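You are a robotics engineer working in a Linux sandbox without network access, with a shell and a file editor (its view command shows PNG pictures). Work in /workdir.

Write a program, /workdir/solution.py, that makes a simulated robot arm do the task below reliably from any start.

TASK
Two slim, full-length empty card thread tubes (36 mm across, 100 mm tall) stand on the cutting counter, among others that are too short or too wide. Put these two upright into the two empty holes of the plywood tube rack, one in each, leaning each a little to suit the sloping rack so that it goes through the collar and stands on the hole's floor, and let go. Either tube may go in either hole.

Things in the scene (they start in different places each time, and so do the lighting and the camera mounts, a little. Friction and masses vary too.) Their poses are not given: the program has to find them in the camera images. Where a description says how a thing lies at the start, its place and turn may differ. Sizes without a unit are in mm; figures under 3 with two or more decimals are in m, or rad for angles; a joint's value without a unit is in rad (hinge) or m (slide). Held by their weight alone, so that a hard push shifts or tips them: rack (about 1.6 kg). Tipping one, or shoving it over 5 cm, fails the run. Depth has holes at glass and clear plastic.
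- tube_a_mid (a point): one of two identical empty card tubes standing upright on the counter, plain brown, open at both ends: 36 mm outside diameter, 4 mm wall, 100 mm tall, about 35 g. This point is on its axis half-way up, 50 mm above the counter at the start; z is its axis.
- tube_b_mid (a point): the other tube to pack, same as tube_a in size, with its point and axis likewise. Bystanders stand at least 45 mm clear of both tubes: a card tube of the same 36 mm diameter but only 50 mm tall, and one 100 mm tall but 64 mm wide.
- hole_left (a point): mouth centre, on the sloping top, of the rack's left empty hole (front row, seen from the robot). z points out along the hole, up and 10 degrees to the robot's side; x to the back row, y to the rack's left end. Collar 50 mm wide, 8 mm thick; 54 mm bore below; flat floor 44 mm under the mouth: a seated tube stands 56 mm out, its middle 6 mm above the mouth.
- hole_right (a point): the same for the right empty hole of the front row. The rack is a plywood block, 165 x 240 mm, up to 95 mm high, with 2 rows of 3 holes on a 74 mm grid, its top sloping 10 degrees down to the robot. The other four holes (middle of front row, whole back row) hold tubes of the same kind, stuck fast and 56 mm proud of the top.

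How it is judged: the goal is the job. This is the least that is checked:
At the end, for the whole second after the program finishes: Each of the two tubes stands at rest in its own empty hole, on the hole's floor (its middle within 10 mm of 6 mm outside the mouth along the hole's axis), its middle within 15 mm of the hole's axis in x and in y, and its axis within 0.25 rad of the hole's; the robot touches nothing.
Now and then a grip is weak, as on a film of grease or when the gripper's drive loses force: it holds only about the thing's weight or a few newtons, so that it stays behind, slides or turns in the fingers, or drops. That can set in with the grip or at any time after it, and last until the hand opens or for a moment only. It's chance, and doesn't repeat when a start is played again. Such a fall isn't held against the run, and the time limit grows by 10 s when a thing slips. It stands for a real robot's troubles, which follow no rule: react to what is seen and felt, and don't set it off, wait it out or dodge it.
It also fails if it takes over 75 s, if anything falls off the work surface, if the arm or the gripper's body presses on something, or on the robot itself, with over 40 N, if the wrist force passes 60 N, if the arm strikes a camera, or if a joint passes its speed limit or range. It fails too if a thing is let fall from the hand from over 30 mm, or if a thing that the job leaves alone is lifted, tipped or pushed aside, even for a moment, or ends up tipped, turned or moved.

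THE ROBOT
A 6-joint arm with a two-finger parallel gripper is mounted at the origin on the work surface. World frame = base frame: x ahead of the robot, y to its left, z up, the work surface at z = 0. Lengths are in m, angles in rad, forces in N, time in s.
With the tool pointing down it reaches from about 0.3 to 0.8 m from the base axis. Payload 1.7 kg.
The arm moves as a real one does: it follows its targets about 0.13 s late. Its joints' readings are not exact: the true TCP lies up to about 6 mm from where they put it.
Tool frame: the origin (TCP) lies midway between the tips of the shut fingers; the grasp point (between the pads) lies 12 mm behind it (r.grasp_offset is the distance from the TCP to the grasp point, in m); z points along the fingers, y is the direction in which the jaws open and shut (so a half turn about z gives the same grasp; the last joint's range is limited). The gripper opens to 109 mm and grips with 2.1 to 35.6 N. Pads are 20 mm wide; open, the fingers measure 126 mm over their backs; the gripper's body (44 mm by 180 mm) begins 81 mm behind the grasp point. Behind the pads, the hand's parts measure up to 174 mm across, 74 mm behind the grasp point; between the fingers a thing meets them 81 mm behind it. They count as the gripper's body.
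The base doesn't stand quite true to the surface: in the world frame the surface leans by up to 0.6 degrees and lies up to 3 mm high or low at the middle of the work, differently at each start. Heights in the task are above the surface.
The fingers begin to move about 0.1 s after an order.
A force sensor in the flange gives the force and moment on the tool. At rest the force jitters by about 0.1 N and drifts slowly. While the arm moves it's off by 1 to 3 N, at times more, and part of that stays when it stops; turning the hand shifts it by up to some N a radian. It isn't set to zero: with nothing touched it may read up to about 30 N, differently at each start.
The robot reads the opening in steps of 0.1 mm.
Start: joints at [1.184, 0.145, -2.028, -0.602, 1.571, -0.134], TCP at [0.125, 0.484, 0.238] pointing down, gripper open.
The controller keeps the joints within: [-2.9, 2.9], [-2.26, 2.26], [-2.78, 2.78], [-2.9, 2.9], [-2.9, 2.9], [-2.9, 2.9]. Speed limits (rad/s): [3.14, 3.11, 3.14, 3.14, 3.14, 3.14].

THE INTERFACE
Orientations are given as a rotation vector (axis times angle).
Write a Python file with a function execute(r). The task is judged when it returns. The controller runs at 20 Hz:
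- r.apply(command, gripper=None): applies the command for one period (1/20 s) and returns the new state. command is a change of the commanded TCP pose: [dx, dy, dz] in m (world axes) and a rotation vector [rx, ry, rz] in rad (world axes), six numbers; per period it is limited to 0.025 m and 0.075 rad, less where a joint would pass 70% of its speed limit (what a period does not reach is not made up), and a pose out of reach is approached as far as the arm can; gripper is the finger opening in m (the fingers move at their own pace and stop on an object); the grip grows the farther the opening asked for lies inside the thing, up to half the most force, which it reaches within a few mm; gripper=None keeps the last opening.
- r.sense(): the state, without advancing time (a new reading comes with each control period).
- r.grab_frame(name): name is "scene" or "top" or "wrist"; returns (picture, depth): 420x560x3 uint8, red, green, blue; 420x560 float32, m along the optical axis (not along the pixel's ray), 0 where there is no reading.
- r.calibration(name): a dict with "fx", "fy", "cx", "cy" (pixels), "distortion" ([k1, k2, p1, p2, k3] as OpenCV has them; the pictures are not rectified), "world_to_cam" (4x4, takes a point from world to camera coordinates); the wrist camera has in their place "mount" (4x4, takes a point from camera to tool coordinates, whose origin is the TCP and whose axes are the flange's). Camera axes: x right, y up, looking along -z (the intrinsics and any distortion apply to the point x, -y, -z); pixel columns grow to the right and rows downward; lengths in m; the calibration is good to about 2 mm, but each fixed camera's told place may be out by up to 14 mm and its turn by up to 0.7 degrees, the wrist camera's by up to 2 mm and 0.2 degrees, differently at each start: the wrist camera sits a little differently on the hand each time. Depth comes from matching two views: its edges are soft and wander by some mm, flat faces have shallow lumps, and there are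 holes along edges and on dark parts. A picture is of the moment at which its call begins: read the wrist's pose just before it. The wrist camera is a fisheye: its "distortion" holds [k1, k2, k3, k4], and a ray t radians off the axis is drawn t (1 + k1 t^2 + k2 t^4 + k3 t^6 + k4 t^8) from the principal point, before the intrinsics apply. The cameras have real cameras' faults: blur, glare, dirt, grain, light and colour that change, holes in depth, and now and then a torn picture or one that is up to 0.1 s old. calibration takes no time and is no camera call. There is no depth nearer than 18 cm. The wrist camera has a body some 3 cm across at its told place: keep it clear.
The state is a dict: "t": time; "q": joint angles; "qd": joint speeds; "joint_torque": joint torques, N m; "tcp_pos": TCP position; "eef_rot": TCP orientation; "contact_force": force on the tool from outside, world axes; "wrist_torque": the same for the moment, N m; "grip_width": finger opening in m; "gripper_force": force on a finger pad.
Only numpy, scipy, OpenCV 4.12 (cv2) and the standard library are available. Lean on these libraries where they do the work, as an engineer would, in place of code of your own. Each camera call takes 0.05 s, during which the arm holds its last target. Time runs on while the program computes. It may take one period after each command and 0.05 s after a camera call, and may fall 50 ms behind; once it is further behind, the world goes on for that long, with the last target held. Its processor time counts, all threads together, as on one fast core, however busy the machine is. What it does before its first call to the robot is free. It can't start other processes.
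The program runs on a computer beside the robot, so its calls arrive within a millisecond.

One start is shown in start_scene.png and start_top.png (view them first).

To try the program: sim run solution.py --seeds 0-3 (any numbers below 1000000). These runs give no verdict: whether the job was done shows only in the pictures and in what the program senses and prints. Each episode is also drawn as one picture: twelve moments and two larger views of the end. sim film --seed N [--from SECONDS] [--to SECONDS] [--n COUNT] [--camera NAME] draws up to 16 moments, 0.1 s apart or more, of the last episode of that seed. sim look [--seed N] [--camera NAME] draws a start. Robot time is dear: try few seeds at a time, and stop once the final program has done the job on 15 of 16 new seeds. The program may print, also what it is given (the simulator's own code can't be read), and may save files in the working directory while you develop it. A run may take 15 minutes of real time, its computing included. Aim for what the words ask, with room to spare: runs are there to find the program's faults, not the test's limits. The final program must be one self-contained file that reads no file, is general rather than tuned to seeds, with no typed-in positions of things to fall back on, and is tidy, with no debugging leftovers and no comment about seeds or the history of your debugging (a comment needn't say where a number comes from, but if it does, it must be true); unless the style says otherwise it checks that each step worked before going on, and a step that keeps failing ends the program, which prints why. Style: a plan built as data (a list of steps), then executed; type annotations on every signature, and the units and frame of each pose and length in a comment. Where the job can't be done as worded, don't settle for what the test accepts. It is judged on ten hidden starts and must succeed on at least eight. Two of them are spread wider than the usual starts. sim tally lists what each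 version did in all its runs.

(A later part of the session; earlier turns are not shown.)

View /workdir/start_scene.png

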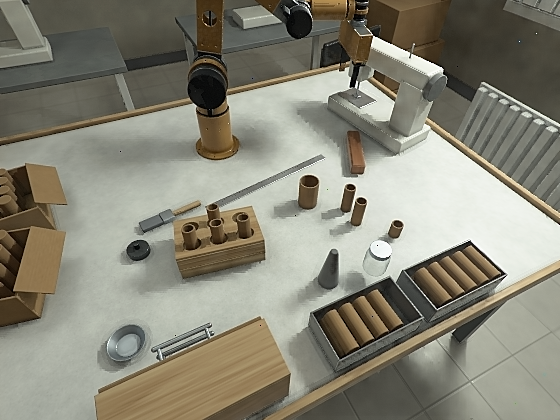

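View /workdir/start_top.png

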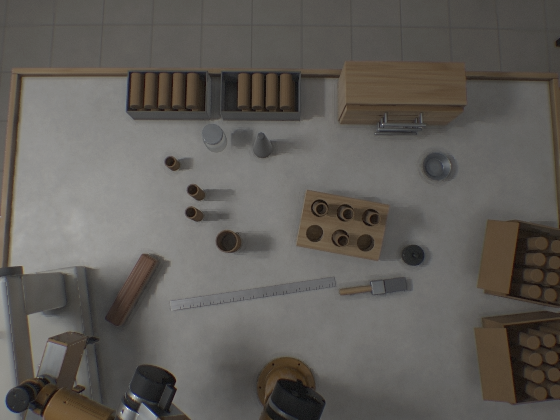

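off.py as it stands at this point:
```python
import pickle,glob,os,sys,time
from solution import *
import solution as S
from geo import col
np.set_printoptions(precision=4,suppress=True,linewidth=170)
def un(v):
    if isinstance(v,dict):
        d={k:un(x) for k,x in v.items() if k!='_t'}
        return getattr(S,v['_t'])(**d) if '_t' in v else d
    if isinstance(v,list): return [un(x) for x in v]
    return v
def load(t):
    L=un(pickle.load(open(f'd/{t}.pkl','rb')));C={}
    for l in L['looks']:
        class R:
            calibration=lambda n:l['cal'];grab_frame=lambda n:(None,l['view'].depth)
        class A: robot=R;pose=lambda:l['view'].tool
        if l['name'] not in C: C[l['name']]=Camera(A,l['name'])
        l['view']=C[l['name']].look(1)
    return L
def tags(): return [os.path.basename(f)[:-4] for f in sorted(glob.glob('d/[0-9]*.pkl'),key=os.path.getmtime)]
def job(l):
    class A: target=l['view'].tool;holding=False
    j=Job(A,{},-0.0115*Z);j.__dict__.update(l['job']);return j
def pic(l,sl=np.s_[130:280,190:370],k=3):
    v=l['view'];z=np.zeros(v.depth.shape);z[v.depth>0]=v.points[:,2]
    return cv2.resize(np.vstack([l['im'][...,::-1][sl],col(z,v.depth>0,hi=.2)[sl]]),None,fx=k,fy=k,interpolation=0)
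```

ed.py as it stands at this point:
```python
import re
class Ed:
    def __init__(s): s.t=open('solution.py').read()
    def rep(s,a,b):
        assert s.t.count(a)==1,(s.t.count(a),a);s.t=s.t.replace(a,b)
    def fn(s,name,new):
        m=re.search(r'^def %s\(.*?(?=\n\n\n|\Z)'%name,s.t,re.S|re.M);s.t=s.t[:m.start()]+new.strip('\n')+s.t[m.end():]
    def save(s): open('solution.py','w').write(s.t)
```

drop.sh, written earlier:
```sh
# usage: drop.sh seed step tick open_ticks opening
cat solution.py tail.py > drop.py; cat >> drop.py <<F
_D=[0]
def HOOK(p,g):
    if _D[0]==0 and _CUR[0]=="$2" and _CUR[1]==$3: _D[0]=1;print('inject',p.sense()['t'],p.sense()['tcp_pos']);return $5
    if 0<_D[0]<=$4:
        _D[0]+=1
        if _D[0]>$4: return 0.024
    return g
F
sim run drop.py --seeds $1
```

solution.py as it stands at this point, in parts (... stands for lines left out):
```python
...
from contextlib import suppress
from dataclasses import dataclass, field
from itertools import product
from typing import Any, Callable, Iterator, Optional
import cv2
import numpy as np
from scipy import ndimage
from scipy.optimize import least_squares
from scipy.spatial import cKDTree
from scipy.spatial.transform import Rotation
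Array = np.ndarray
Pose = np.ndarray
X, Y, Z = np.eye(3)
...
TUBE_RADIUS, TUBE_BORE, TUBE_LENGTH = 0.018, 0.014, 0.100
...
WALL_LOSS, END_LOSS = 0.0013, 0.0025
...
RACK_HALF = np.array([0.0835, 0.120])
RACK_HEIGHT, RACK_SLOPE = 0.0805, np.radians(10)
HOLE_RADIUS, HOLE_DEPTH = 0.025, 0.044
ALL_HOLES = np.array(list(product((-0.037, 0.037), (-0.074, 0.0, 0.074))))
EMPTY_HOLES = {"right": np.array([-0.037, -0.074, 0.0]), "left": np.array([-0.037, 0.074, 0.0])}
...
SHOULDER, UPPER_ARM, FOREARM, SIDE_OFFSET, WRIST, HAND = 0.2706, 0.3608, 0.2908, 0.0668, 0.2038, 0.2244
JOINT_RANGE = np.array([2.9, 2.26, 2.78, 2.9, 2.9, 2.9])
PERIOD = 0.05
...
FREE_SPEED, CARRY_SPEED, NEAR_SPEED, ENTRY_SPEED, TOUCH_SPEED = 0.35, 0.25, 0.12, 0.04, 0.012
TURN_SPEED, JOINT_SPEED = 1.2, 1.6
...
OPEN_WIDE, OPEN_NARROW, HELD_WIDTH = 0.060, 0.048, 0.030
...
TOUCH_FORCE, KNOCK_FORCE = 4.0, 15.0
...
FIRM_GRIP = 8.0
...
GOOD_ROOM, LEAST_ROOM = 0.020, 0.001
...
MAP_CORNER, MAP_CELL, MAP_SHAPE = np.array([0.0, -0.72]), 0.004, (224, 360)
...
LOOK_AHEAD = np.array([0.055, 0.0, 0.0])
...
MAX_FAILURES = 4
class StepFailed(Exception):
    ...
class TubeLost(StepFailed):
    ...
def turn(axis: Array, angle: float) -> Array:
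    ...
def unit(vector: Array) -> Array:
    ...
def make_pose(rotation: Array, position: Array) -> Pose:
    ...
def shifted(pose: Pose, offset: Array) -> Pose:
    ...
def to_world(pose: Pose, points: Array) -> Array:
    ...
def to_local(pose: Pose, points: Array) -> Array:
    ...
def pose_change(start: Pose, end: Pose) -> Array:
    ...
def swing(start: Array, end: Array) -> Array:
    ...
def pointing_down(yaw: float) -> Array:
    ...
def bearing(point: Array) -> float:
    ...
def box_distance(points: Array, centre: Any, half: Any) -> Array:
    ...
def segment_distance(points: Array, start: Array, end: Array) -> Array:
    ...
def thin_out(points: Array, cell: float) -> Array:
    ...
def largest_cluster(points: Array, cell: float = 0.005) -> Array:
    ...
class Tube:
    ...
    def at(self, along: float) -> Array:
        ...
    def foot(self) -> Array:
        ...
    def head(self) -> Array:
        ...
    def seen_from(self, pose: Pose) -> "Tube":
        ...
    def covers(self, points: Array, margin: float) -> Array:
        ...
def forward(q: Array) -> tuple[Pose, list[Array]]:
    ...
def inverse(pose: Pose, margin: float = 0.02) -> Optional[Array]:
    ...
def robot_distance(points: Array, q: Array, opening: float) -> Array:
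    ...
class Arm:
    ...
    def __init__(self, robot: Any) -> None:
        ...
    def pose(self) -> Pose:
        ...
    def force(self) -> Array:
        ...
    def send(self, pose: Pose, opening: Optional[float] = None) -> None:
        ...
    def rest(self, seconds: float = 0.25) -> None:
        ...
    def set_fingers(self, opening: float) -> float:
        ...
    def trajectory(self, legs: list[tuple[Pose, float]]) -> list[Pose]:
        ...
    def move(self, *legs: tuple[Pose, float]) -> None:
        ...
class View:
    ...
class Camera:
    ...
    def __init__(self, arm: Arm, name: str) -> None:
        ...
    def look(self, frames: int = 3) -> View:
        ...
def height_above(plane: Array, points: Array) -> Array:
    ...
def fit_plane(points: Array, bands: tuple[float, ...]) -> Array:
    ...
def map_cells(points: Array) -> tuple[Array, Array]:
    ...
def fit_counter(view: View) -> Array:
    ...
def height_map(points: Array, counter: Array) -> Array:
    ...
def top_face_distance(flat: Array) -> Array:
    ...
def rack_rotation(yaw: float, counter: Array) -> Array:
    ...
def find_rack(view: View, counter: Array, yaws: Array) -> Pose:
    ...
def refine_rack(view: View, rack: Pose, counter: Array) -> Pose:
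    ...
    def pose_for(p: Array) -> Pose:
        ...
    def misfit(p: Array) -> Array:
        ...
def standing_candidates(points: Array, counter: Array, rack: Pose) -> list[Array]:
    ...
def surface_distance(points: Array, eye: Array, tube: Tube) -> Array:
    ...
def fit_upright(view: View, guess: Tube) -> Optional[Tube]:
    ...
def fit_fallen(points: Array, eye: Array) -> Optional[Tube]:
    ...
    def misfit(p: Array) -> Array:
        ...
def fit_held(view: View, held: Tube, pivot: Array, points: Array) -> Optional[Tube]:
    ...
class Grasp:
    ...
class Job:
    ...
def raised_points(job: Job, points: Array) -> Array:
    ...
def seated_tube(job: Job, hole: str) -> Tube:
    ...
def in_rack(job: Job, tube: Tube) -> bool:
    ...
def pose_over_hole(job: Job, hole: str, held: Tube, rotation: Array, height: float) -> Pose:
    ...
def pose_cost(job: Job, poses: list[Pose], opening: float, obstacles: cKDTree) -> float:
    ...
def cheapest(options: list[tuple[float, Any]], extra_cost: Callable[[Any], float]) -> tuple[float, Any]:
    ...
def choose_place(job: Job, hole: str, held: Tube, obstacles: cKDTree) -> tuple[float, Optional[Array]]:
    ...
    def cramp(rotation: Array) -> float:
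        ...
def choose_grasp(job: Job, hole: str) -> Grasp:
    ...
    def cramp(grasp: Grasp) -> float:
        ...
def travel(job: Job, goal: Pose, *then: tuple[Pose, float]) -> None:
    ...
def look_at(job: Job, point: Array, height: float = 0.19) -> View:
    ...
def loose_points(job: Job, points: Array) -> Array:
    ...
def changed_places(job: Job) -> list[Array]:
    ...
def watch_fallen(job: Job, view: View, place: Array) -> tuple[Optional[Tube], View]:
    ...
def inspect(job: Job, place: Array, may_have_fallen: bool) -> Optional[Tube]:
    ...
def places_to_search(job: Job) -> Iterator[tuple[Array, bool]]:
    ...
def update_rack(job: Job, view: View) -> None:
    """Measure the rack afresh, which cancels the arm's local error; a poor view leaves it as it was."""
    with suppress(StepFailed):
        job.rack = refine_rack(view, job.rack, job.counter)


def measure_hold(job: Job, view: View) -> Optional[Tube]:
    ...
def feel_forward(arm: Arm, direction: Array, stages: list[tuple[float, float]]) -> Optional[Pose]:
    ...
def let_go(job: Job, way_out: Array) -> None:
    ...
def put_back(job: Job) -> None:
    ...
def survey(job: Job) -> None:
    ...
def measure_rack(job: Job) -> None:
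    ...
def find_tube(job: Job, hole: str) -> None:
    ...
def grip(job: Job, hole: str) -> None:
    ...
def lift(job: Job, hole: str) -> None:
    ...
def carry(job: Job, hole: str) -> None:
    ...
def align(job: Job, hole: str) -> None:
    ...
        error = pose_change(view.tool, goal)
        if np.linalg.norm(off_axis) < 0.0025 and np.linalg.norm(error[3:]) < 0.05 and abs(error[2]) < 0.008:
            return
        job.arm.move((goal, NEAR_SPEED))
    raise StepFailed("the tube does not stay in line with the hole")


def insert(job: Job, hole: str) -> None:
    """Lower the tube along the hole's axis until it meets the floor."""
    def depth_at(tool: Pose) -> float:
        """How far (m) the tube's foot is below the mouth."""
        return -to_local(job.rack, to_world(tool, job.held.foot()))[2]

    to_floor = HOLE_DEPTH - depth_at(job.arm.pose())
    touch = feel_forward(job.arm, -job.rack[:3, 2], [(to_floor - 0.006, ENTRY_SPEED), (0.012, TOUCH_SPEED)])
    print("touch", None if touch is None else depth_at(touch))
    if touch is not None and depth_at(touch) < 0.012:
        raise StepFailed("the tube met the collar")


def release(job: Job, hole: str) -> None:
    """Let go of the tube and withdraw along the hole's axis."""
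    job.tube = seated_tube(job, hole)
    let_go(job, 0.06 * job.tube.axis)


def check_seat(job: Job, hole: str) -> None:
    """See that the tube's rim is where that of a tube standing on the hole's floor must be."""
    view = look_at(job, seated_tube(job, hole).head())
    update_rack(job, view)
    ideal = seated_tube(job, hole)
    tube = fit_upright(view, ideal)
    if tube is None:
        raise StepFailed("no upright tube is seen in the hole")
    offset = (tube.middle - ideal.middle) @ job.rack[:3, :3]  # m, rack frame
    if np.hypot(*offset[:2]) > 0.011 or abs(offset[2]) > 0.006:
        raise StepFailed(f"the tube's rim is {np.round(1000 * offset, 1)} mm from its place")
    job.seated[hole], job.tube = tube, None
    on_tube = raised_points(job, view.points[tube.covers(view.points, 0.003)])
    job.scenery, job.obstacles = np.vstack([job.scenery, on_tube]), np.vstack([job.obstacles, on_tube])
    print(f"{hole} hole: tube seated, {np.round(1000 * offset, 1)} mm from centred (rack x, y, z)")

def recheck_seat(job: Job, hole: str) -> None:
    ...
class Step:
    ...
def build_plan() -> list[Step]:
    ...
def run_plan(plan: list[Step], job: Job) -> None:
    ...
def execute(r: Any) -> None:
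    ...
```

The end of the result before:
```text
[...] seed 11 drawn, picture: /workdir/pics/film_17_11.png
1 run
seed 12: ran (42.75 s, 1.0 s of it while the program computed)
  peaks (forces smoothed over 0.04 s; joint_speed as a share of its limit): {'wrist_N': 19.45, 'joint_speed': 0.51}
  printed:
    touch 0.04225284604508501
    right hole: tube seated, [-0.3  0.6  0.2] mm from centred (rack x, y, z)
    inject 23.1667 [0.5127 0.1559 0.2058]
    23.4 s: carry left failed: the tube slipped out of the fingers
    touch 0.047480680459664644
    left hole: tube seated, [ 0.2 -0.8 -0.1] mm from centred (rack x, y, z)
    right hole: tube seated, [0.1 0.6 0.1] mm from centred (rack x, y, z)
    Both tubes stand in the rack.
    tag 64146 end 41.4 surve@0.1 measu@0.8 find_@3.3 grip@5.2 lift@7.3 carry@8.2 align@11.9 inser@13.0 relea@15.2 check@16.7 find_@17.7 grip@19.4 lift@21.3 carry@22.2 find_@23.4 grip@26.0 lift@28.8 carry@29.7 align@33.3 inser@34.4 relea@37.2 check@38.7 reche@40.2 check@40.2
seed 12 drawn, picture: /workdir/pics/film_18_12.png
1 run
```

```bash
cd /workdir; python3 -c "
from off import *
L=load('52243')
for i,l in enumerate(L['looks']):
    j=l['job']
    if j['rack'] is not None: print(i,l['step'],l['name'],j['rack'][:3,3],j['held'],j['tube'])
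ims=[]
for l in [l for l in L['looks'] if l['name']=='wrist'][5:9]:
    h=l['job']['held'];c=l['cal'];im=pic(l,np.s_[140:290,220:340],4)
    f=unit(np.cross(Y,h.axis))
    P=np.array([h.at(a)+.018*(np.cos(t)*f+np.sin(t)*Y) for a in(-.05,.05) for t in np.arange(0,6.28,.3)])
    q=to_local(c['mount'],P)*[1,-1,-1];K=np.array([[c['fx'],0,c['cx']],[0,c['fy'],c['cy']],[0,0,1]])
    for u,v in cv2.fisheye.projectPoints(q.reshape(-1,1,3),np.zeros(3),np.zeros(3),K,c['distortion'])[0].reshape(-1,2): cv2.circle(im,(int((u-219.5)*4),int((v-139.5)*4)),1,(0,0,255),-1)
    ims.append(im);print(inverse(l['view'].tool),fit_counter(l['view']))
cv2.imwrite('m.png',np.hstack(ims))
for n,s in L['states']:
    if 22.5<s['t']<23.4 or 26.4<s['t']<27.2: print(n,round(s['t'],2),s['tcp_pos'],s['contact_force'].round(1),s['wrist_torque'].round(2))
"; sim film --seed 5 --from 21.4 --to 23.2 --n 4
```

View /workdir/m.png

```text
2 measure_rack wrist [ 0.552  -0.0711  0.0671] None None
3 find_tube right wrist [ 0.5571 -0.0741  0.0826] None None
4 lift right wrist [ 0.5571 -0.0741  0.0826] Tube(middle=array([0.0032, 0.    , 0.0091]), axis=array([-0.1736,  0.    , -0.9848])) Tube(middle=array([0.6037, 0.1868, 0.0553]), axis=array([-0.0107, -0.0006,  0.9999]))
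5 find_tube right wrist [ 0.5571 -0.0741  0.0826] Tube(middle=array([0.0038, 0.    , 0.011 ]), axis=array([-0.1835,  0.    , -0.983 ])) Tube(middle=array([0.6037, 0.1868, 0.0553]), axis=array([-0.0107, -0.0006,  0.9999]))
6 find_tube right top [ 0.5571 -0.0741  0.0826] Tube(middle=array([0.0038, 0.    , 0.011 ]), axis=array([-0.1835,  0.    , -0.983 ])) Tube(middle=array([0.6037, 0.1868, 0.0553]), axis=array([-0.0107, -0.0006,  0.9999]))
7 find_tube right scene [ 0.5571 -0.0741  0.0826] Tube(middle=array([0.0038, 0.    , 0.011 ]), axis=array([-0.1835,  0.    , -0.983 ])) Tube(middle=array([0.6037, 0.1868, 0.0553]), axis=array([-0.0107, -0.0006,  0.9999]))
8 find_tube right wrist [ 0.5571 -0.0741  0.0826] Tube(middle=array([0.0038, 0.    , 0.011 ]), axis=array([-0.1835,  0.    , -0.983 ])) Tube(middle=array([0.6037, 0.1868, 0.0553]), axis=array([-0.0107, -0.0006,  0.9999]))
9 find_tube right wrist [ 0.5571 -0.0741  0.0826] Tube(middle=array([0.0038, 0.    , 0.011 ]), axis=array([-0.1835,  0.    , -0.983 ])) Tube(middle=array([0.6037, 0.1868, 0.0553]), axis=array([-0.0107, -0.0006,  0.9999]))
10 lift right wrist [ 0.5571 -0.0741  0.0826] Tube(middle=array([ 0.0226, -0.    , -0.0013]), axis=array([-0.9659,  0.    , -0.2588])) Tube(middle=array([0.6109, 0.1556, 0.0218]), axis=array([0.5069, 0.8619, 0.0128]))
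11 align right wrist [ 0.5571 -0.0741  0.0826] Tube(middle=array([ 0.0226, -0.    , -0.0013]), axis=array([-0.9659,  0.    , -0.2588])) Tube(middle=array([0.6109, 0.1556, 0.0218]), axis=array([0.5069, 0.8619, 0.0128]))
12 align right wrist [ 0.5596 -0.0775  0.0797] Tube(middle=array([ 0.0226, -0.    , -0.0013]), axis=array([-0.9659,  0.    , -0.2588])) Tube(middle=array([0.6109, 0.1556, 0.0218]), axis=array([0.5069, 0.8619, 0.0128]))
13 align right wrist [ 0.5596 -0.0775  0.0797] Tube(middle=array([ 0.0226, -0.    , -0.0013]), axis=array([-0.9659,  0.    , -0.2588])) Tube(middle=array([0.6109, 0.1556, 0.0218]), axis=array([0.5069, 0.8619, 0.0128]))
14 align right wrist [ 0.5601 -0.0785  0.0796] Tube(middle=array([ 0.0226, -0.    , -0.0013]), axis=array([-0.9659,  0.    , -0.2588])) Tube(middle=array([0.6109, 0.1556, 0.0218]), axis=array([0.5069, 0.8619, 0.0128]))
15 align right wrist [ 0.5601 -0.0785  0.0796] Tube(middle=array([ 0.0226, -0.    , -0.0013]), axis=array([-0.9659,  0.    , -0.2588])) Tube(middle=array([0.6109, 0.1556, 0.0218]), axis=array([0.5069, 0.8619, 0.0128]))
16 align right wrist [ 0.5601 -0.0779  0.0796] Tube(middle=array([ 0.0226, -0.    , -0.0013]), axis=array([-0.9659,  0.    , -0.2588])) Tube(middle=array([0.6109, 0.1556, 0.0218]), axis=array([0.5069, 0.8619, 0.0128]))
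17 align right wrist [ 0.5601 -0.0779  0.0796] Tube(middle=array([ 0.0226, -0.    , -0.0013]), axis=array([-0.9659,  0.    , -0.2588])) Tube(middle=array([0.6109, 0.1556, 0.0218]), axis=array([0.5069, 0.8619, 0.0128]))
18 align right wrist [ 0.5597 -0.0782  0.0796] Tube(middle=array([ 0.0226, -0.    , -0.0013]), axis=array([-0.9659,  0.    , -0.2588])) Tube(middle=array([0.6109, 0.1556, 0.0218]), axis=array([0.5069, 0.8619, 0.0128]))
[ 0.1178  0.3996 -1.8615 -0.6909  1.5711 -0.116 ] [ 0.0131  0.0051 -0.0038]
[ 0.0308  0.8929 -1.9379 -1.4128  1.8037 -0.9907] [ 0.0113  0.0047 -0.004 ]
[-0.7708  0.7457 -1.1989  0.8249  2.522   0.1239] [ 0.0051  0.0004 -0.0033]
[-0.7639  0.8104 -1.2015  0.7593  2.5279  0.1266] [ 0.0044  0.0007 -0.0031]
insert right 22.62 [ 0.5181 -0.1498  0.1583] [  2.7 -12.2  -6.4] [-0.81  0.4  -0.65]
insert right 22.68 [ 0.5183 -0.1499  0.1583] [  2.4 -11.5  -6.1] [-0.82  0.41 -0.62]
insert right 22.73 [ 0.519  -0.1504  0.1582] [  2.5 -11.8  -5.7] [-0.82  0.42 -0.64]
insert right 22.77 [ 0.5197 -0.1508  0.1574] [  2.3 -12.   -5.7] [-0.78  0.37 -0.61]
insert right 22.82 [ 0.5202 -0.1509  0.1558] [  2.4 -12.3  -6.2] [-0.83  0.41 -0.63]
insert right 22.88 [ 0.5204 -0.1506  0.1536] [  2.  -12.6  -6.7] [-0.83  0.43 -0.65]
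insert right 22.93 [ 0.5206 -0.1503  0.1511] [  1.9 -13.1  -6.3] [-0.79  0.41 -0.68]
insert right 22.98 [ 0.5207 -0.15    0.1487] [  2.4 -12.3  -6.9] [-0.82  0.41 -0.64]
insert right 23.02 [ 0.521  -0.1499  0.1464] [  2.5 -12.4  -5.7] [-0.8   0.4  -0.66]
insert right 23.07 [ 0.5213 -0.1498  0.1442] [  2.3 -12.8  -7.2] [-0.84  0.42 -0.65]
insert right 23.12 [ 0.5215 -0.1497  0.1427] [ -4.3 -12.6  13.5] [ 2.91 -0.25  0.51]
insert right 23.18 [ 0.5218 -0.1497  0.1414] [  0.8 -12.8  -5.8] [-0.73  0.55 -0.37]
insert right 23.23 [ 0.5216 -0.1495  0.1403] [  0.5 -12.   -7. ] [-0.92  0.64 -0.31]
carry right 23.27 [ 0.5216 -0.1494  0.1403] [ -0.3 -12.1  -6.5] [-0.8   0.73 -0.11]
carry right 23.32 [ 0.5215 -0.1494  0.1403] [ -0.4 -11.6  -6.9] [-0.85  0.76 -0.06]
carry right 23.38 [ 0.5213 -0.1492  0.1404] [  1.2 -12.5  -6.3] [-0.88  0.51 -0.46]
insert right 26.43 [ 0.5209 -0.1509  0.1484] [  3.2 -12.5  -7. ] [-0.84  0.42 -0.68]
insert right 26.48 [ 0.5212 -0.1508  0.1461] [  2.4 -12.1  -6.8] [-0.82  0.4  -0.62]
insert right 26.52 [ 0.5216 -0.1507  0.144 ] [  2.8 -11.7  -6.4] [-0.77  0.4  -0.59]
insert right 26.57 [ 0.5217 -0.1506  0.1428] [ -5.  -12.1  19.5] [ 3.91 -0.42  0.78]
insert right 26.62 [ 0.5218 -0.1505  0.1421] [ -7.9 -11.1  24.3] [ 4.9  -0.49  1.36]
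insert right 26.68 [ 0.5219 -0.1505  0.142 ] [ -4.9 -11.8  15.6] [ 3.26 -0.25  0.77]
insert right 26.73 [ 0.5219 -0.1505  0.142 ] [ -4.6 -11.9  14.1] [ 2.94 -0.17  0.69]
insert right 26.77 [ 0.5219 -0.1505  0.142 ] [ -4.6 -11.6  13.4] [ 2.79 -0.14  0.69]
insert right 26.82 [ 0.5219 -0.1505  0.142 ] [ -3.9 -12.   11. ] [ 2.32 -0.04  0.55]
insert right 26.88 [ 0.5219 -0.1506  0.1421] [ -3.2 -11.5   8.6] [1.88 0.07 0.49]
insert right 26.93 [ 0.5219 -0.1505  0.1422] [ -3. -11.   7.] [1.59 0.16 0.47]
insert right 26.98 [ 0.5219 -0.1506  0.1424] [ -3.2 -11.4   5.6] [1.35 0.23 0.42]
insert right 27.02 [ 0.5219 -0.1506  0.1425] [ -1.8 -11.8   3.3] [0.93 0.3  0.25]
insert right 27.07 [ 0.5218 -0.1505  0.1427] [ -0.6 -12.1   1.9] [0.69 0.27 0.04]
insert right 27.12 [ 0.5218 -0.1504  0.1429] [ -0.2 -12.4   0.5] [ 0.42  0.3  -0.11]
carry right 27.18 [ 0.5218 -0.1504  0.1431] [  0.3 -12.7   0. ] [ 0.3   0.29 -0.24]
picture: /workdir/pics/part_3_5.png
```

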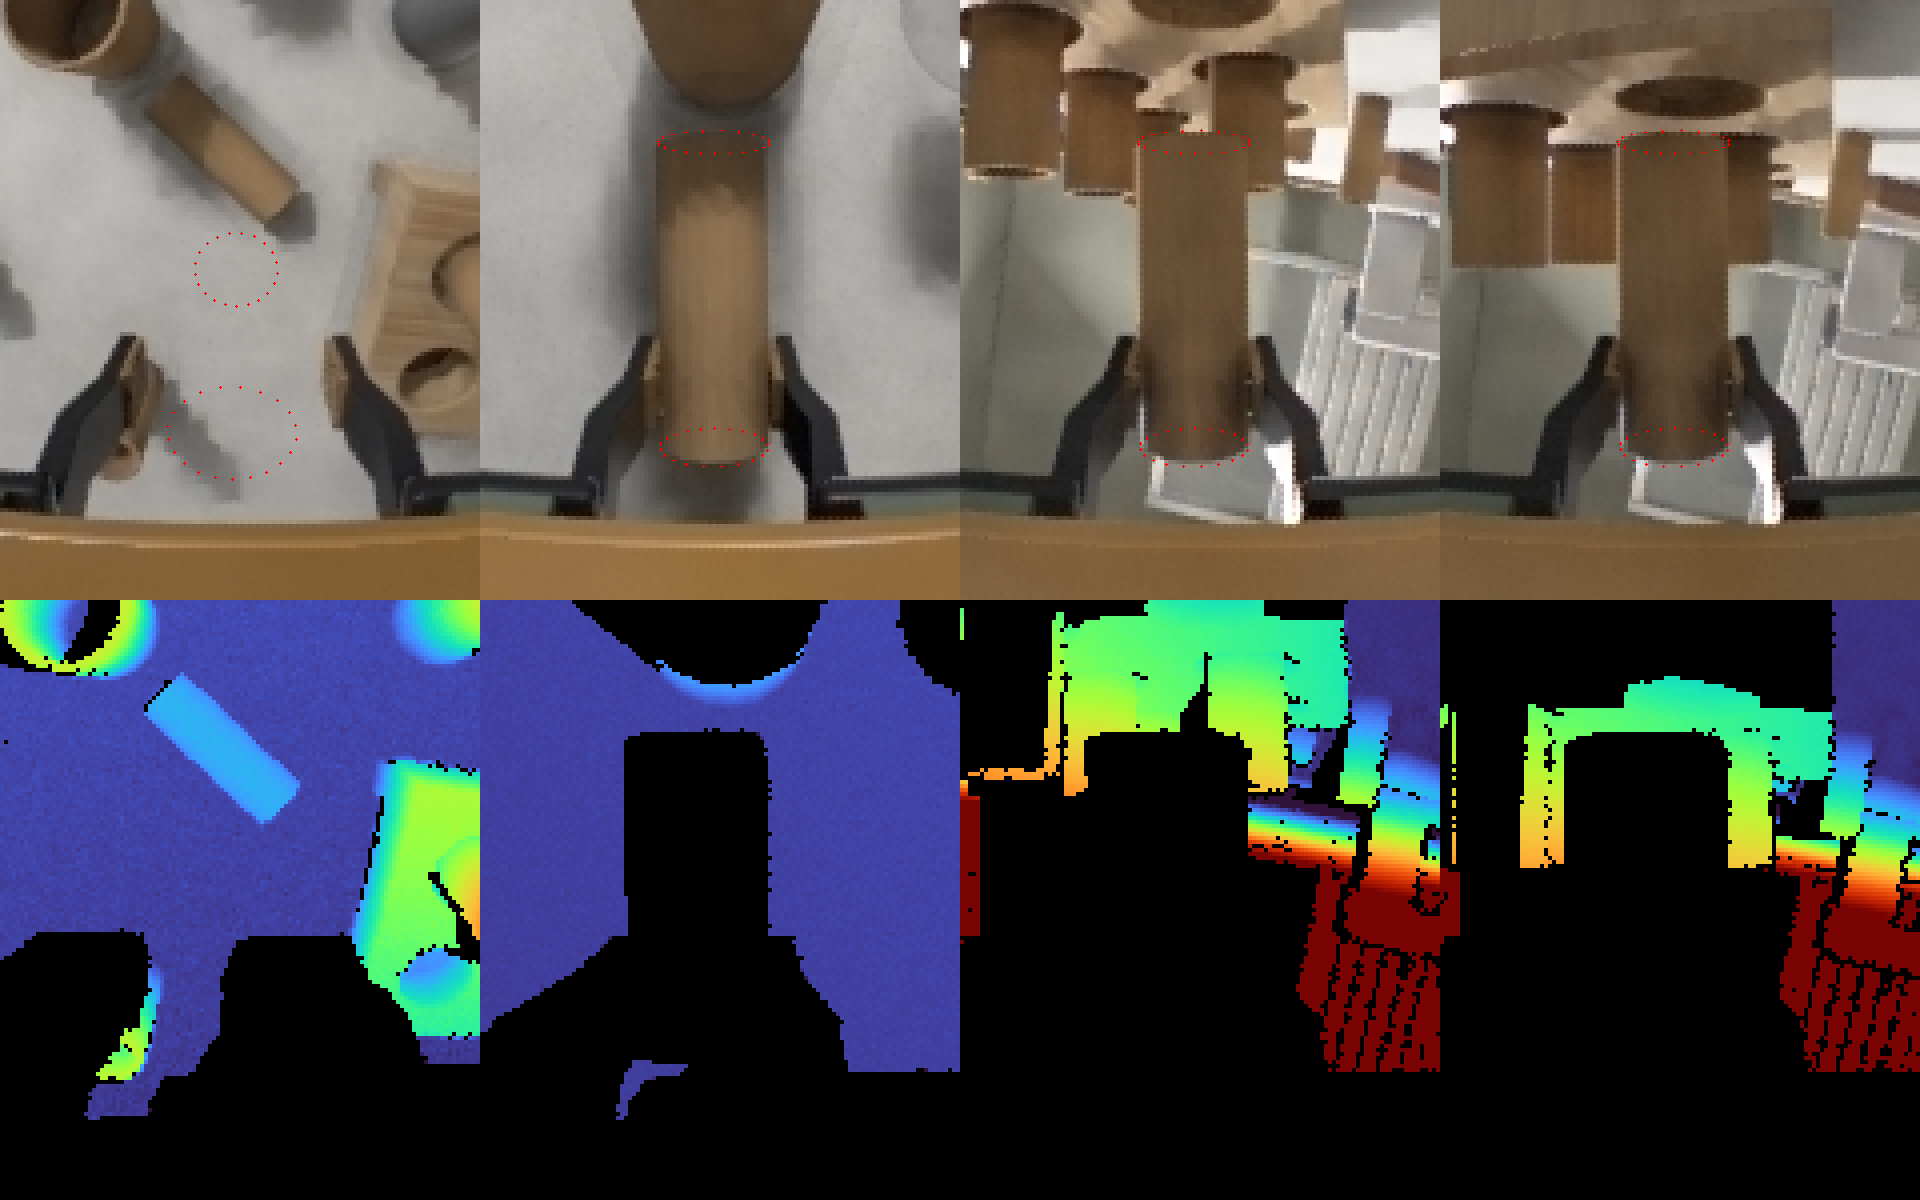

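```bash
cd /workdir; python3 - <<'E'
from ed import Ed
e=Ed()
e.rep('''    with suppress(StepFailed):
        job.rack = refine_rack(view, job.rack, job.counter)
''','''    if unit(to_local(job.rack, view.eye))[2] > np.sin(np.radians(45)):
        with suppress(StepFailed):
            job.rack = refine_rack(view, job.rack, job.counter)
''')
e.fn('insert','''
def insert(job: Job, hole: str) -> None:
    """Lower the tube along the hole's axis to the floor; if it meets the collar, try a little aside."""
    def depth_at(tool: Pose) -> float:
        """How far (m) the tube's foot is below the mouth."""
        return -to_local(job.rack, to_world(tool, job.held.foot()))[2]

    def lower() -> float:
        """Go down, slowly at the mouth and at the floor, and return the depth (m) reached."""
        depth = depth_at(job.arm.pose())
        ends = np.maximum([depth, -0.005, 0.005, HOLE_DEPTH - 0.006, HOLE_DEPTH + 0.006], depth)
        speeds = (ENTRY_SPEED, ENTRY_SPEED / 2, ENTRY_SPEED, TOUCH_SPEED)
        touch = feel_forward(job.arm, -axis, list(zip(np.diff(ends), speeds)))
        return depth_at(job.arm.pose() if touch is None else touch)

    axis = job.rack[:3, 2]
    centred = shifted(job.arm.target, axis * (depth_at(job.arm.pose()) + 0.007))
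    asides = [job.rack[:3, :3] @ turn(Z, angle) @ X * 0.006 for angle in np.radians([180, 60, -60, 0, 120, -120])]
    while True:
        depth = lower()
        if 0.015 < depth < HOLE_DEPTH - 0.008:
            depth = lower()  # an early floor counts only if it is felt twice
        if depth > 0.015:
            return
        job.arm.move((shifted(job.arm.target, axis * max(depth + 0.007, 0.007)), ENTRY_SPEED))
        if not asides:
            raise StepFailed("the tube keeps meeting the collar")
        print(f"{hole} hole: the tube met the collar, trying a little aside")
        job.arm.move((shifted(centred, asides.pop(0)), NEAR_SPEED))
''')
e.save()
E
bash drop.sh 5 "carry right" 28 5 0.045;cat solution.py tail.py > dev.py; sim run dev.py --seeds 20-29 | grep -v drawn | cut -c1-200
```

```text
seed 5: ran (44.93 s, 0.92 s of it while the program computed)
  peaks (forces smoothed over 0.04 s; joint_speed as a share of its limit): {'wrist_N': 12.74, 'joint_speed': 0.43}
  printed:
    inject 9.35 [0.592  0.1539 0.2509]
    9.8 s: carry right failed: the tube slipped out of the fingers
    right hole: tube seated, [5.7 0.3 0.3] mm from centred (rack x, y, z)
    left hole: tube seated, [-0.7 -0.2 -0.1] mm from centred (rack x, y, z)
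    right hole: tube seated, [5.9 0.3 0.4] mm from centred (rack x, y, z)
    Both tubes stand in the rack.
    tag 52243 end 43.6 surve@0.1 measu@0.9 find_@3.5 grip@5.1 lift@7.1 carry@8.0 find_@9.8 grip@13.2 lift@15.8 carry@16.7 align@21.4 inser@22.5 relea@25.6 check@27.1 find_@29.4 grip@31.2 lift@33.1 carry@34.0 align@36.3 inser@37.5 relea@39.9 check@41.4 reche@42.5 check@42.5
seed 5 drawn, picture: /workdir/pics/film_19_5.png
1 run
seed 20: ran (43.92 s, 0.92 s of it while the program computed)
  peaks (forces smoothed over 0.04 s; joint_speed as a share of its limit): {'wrist_N': 9.67, 'joint_speed': 0.42}
  printed:
    right hole: tube seated, [-1.3 -2.6  0.3] mm from centred (rack x, y, z)
    24.9 s: lift left failed: the grip has lost its force
    left hole: tube seated, [ 0.3 -0.4  0.2] mm from centred (rack x, y, z)
    right hole: tube seated, [-1.  -2.6  0.3] mm from centred (rack x, y, z)
    Both tubes stand in the rack.
    tag 50067 end 42.5 surve@0.1 measu@0.9 find_@4.0 grip@5.9 lift@7.9 carry@8.8 align@12.3 inser@13.4 relea@15.9 check@17.5 find_@19.6 grip@22.1 lift@24.1 find_@24.9 grip@28.7 lift@30.7 carry@31.6 al
seed 21: ran (35.81 s, 0.76 s of it while the program computed)
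  peaks (forces smoothed over 0.04 s; joint_speed as a share of its limit): {'wrist_N': 11.86, 'joint_speed': 0.45}
  printed:
    right hole: tube seated, [ 2.3 -0.2 -0.1] mm from centred (rack x, y, z)
    left hole: tube seated, [1.4 1.2 0.3] mm from centred (rack x, y, z)
    right hole: tube seated, [ 2.4 -0.3  0.3] mm from centred (rack x, y, z)
    Both tubes stand in the rack.
    tag 07331 end 34.5 surve@0.1 measu@0.9 find_@3.9 grip@5.5 lift@7.7 carry@8.6 align@11.9 inser@13.0 relea@15.7 check@17.2 find_@18.4 grip@21.0 lift@23.0 carry@23.9 align@27.2 inser@28.3 relea@30.9 
seed 22: ran (34.16 s, 0.86 s of it while the program computed)
  peaks (forces smoothed over 0.04 s; joint_speed as a share of its limit): {'wrist_N': 11.48, 'joint_speed': 0.46}
  printed:
    right hole: tube seated, [0.9 0.2 0.3] mm from centred (rack x, y, z)
    left hole: tube seated, [ 1.6 -0.4  0.2] mm from centred (rack x, y, z)
    right hole: tube seated, [ 1.2 -0.4  0.2] mm from centred (rack x, y, z)
    Both tubes stand in the rack.
    tag 18465 end 32.8 surve@0.1 measu@0.9 find_@3.8 grip@5.9 lift@7.9 carry@8.8 align@12.6 inser@13.8 relea@16.0 check@17.5 find_@18.8 grip@20.5 lift@22.5 carry@23.4 align@25.2 inser@26.4 relea@29.1 
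seed 23: ran (41.1 s, 0.9 s of it while the program computed)
  peaks (forces smoothed over 0.04 s; joint_speed as a share of its limit): {'wrist_N': 10.04, 'joint_speed': 0.36}
  printed:
    right hole: tube seated, [-0.9 -0.1  0.3] mm from centred (rack x, y, z)
    22.7 s: lift left failed: the tube slid or turned in the fingers
    left hole: tube seated, [-0.3  1.2  0.2] mm from centred (rack x, y, z)
    right hole: tube seated, [-0.9 -0.   0.1] mm from centred (rack x, y, z)
    Both tubes stand in the rack.
    tag 39101 end 39.7 surve@0.1 measu@0.9 find_@4.0 grip@5.5 lift@7.5 carry@8.4 align@11.5 inser@12.6 relea@15.3 check@16.7 find_@17.7 grip@19.9 lift@21.8 find_@22.7 grip@26.4 lift@28.4 carry@29.3 al
seed 24: stopped at 60.33 s: the program stopped with an error, or used up its computing time (60.33 s, 0.48 s of it while the program computed)
  peaks (forces smoothed over 0.04 s; joint_speed as a share of its limit): {'wrist_N': 7.02, 'joint_speed': 0.35}
  printed:
    Traceback (most recent call last):
      File "/workdir/dev.py", line 1118, in execute
        pickle.dump(_plain(_LOG),open(f'd/{tag}.pkl','wb'))
        ~~~~~~~~~~~^^^^^^^^^^^^^^^^^^^^^^^^^^^^^^^^^^^^^^^^
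    OSError: [Errno 27] File too large
    right hole: tube seated, [-0.7  1.1 -0.1] mm from centred (rack x, y, z)
    29.4 s: find_tube left failed: no slim, full-length tube was found
    39.7 s: find_tube left failed: no slim, full-length tube was found
    50.0 s: find_tube left failed: no slim, full-length tube was found
    60.3 s: find_tube left failed: no slim, full-length tube was found
    Stopping with the job unfinished: find_tube left failed 4 times (no slim, full-length tube was found).
    tag 72346 end 60.3 surve@0.1 measu@0.8 find_@3.9 grip@6.4 lift@8.3 carry@9.2 align@13.6 inser@14.8 relea@17.3 check@18.8 find_@19.9 find_@29.4 find_@39.7 find_@50.0
seed 25: stopped at 58.48 s: the program stopped with an error, or used up its computing time (58.48 s, 0.53 s of it while the program computed)
  peaks (forces smoothed over 0.04 s; joint_speed as a share of its limit): {'wrist_N': 10.49, 'joint_speed': 0.5}
  printed:
    Traceback (most recent call last):
      File "/workdir/dev.py", line 1118, in execute
        pickle.dump(_plain(_LOG),open(f'd/{tag}.pkl','wb'))
        ~~~~~~~~~~~^^^^^^^^^^^^^^^^^^^^^^^^^^^^^^^^^^^^^^^^
    OSError: [Errno 27] File too large
    right hole: tube seated, [-0.7 -0.4  0.5] mm from centred (rack x, y, z)
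    28.2 s: find_tube left failed: no slim, full-length tube was found
    38.3 s: find_tube left failed: no slim, full-length tube was found
    48.4 s: find_tube left failed: no slim, full-length tube was found
    58.5 s: find_tube left failed: no slim, full-length tube was found
    Stopping with the job unfinished: find_tube left failed 4 times (no slim, full-length tube was found).
    tag 71493 end 58.5 surve@0.1 measu@0.9 find_@3.9 grip@5.6 lift@7.6 carry@8.5 align@11.8 inser@13.0 relea@15.7 check@17.2 find_@18.8 find_@28.2 find_@38.3 find_@48.4
seed 26: ran (34.79 s, 0.74 s of it while the program computed)
  peaks (forces smoothed over 0.04 s; joint_speed as a share of its limit): {'wrist_N': 9.53, 'joint_speed': 0.34}
  printed:
    right hole: tube seated, [-1.   0.2  0.1] mm from centred (rack x, y, z)
    left hole: tube seated, [-0.1 -0.3  0. ] mm from centred (rack x, y, z)
    right hole: tube seated, [-0.3 -0.1 -0.1] mm from centred (rack x, y, z)
    Both tubes stand in the rack.
    tag 14352 end 33.4 surve@0.1 measu@0.9 find_@3.8 grip@5.6 lift@7.5 carry@8.4 align@11.9 inser@13.1 relea@15.7 check@17.1 find_@18.3 grip@20.1 lift@22.2 carry@23.1 align@25.9 inser@27.0 relea@29.6 
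seed 27: ran (33.29 s, 0.79 s of it while the program computed)
  peaks (forces smoothed over 0.04 s; joint_speed as a share of its limit): {'wrist_N': 14.73, 'joint_speed': 0.38}
  printed:
    right hole: tube seated, [-1.  -0.1 -0.1] mm from centred (rack x, y, z)
    left hole: tube seated, [ 0.6 -0.5  0. ] mm from centred (rack x, y, z)
    right hole: tube seated, [-0.6 -0.3  0. ] mm from centred (rack x, y, z)
    Both tubes stand in the rack.
    tag 52049 end 31.9 surve@0.1 measu@0.9 find_@3.5 grip@5.2 lift@7.2 carry@8.1 align@11.5 inser@12.6 relea@15.1 check@16.6 find_@18.0 grip@19.7 lift@21.7 carry@22.6 align@24.7 inser@25.9 relea@28.4 
seed 28: ran (33.93 s, 0.58 s of it while the program computed)
  peaks (forces smoothed over 0.04 s; joint_speed as a share of its limit): {'wrist_N': 11.99, 'joint_speed': 0.39}
  printed:
    right hole: tube seated, [2.4 1.2 0.5] mm from centred (rack x, y, z)
    left hole: tube seated, [2.9 1.5 0.2] mm from centred (rack x, y, z)
    right hole: tube seated, [2.5 1.2 0.4] mm from centred (rack x, y, z)
    Both tubes stand in the rack.
    tag 89118 end 32.6 surve@0.1 measu@0.9 find_@3.5 grip@5.0 lift@7.0 carry@7.9 align@10.7 inser@11.8 relea@14.6 check@16.0 find_@17.0 grip@19.2 lift@21.2 carry@22.1 align@25.1 inser@26.2 relea@29.1 
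seed 29: ran (35.71 s, 0.66 s of it while the program computed)
  peaks (forces smoothed over 0.04 s; joint_speed as a share of its limit): {'wrist_N': 14.53, 'joint_speed': 0.44}
  printed:
    right hole: tube seated, [0.6 0.1 0.4] mm from centred (rack x, y, z)
    left hole: tube seated, [ 0.8  0.7 -0.1] mm from centred (rack x, y, z)
    right hole: tube seated, [ 1.  -0.2  0.2] mm from centred (rack x, y, z)
    Both tubes stand in the rack.
    tag 97303 end 34.4 surve@0.1 measu@0.8 find_@3.8 grip@5.4 lift@7.4 carry@8.3 align@11.6 inser@12.7 relea@15.2 check@16.7 find_@17.8 grip@20.6 lift@22.6 carry@23.5 align@27.3 inser@28.4 relea@30.9 
10 run
```

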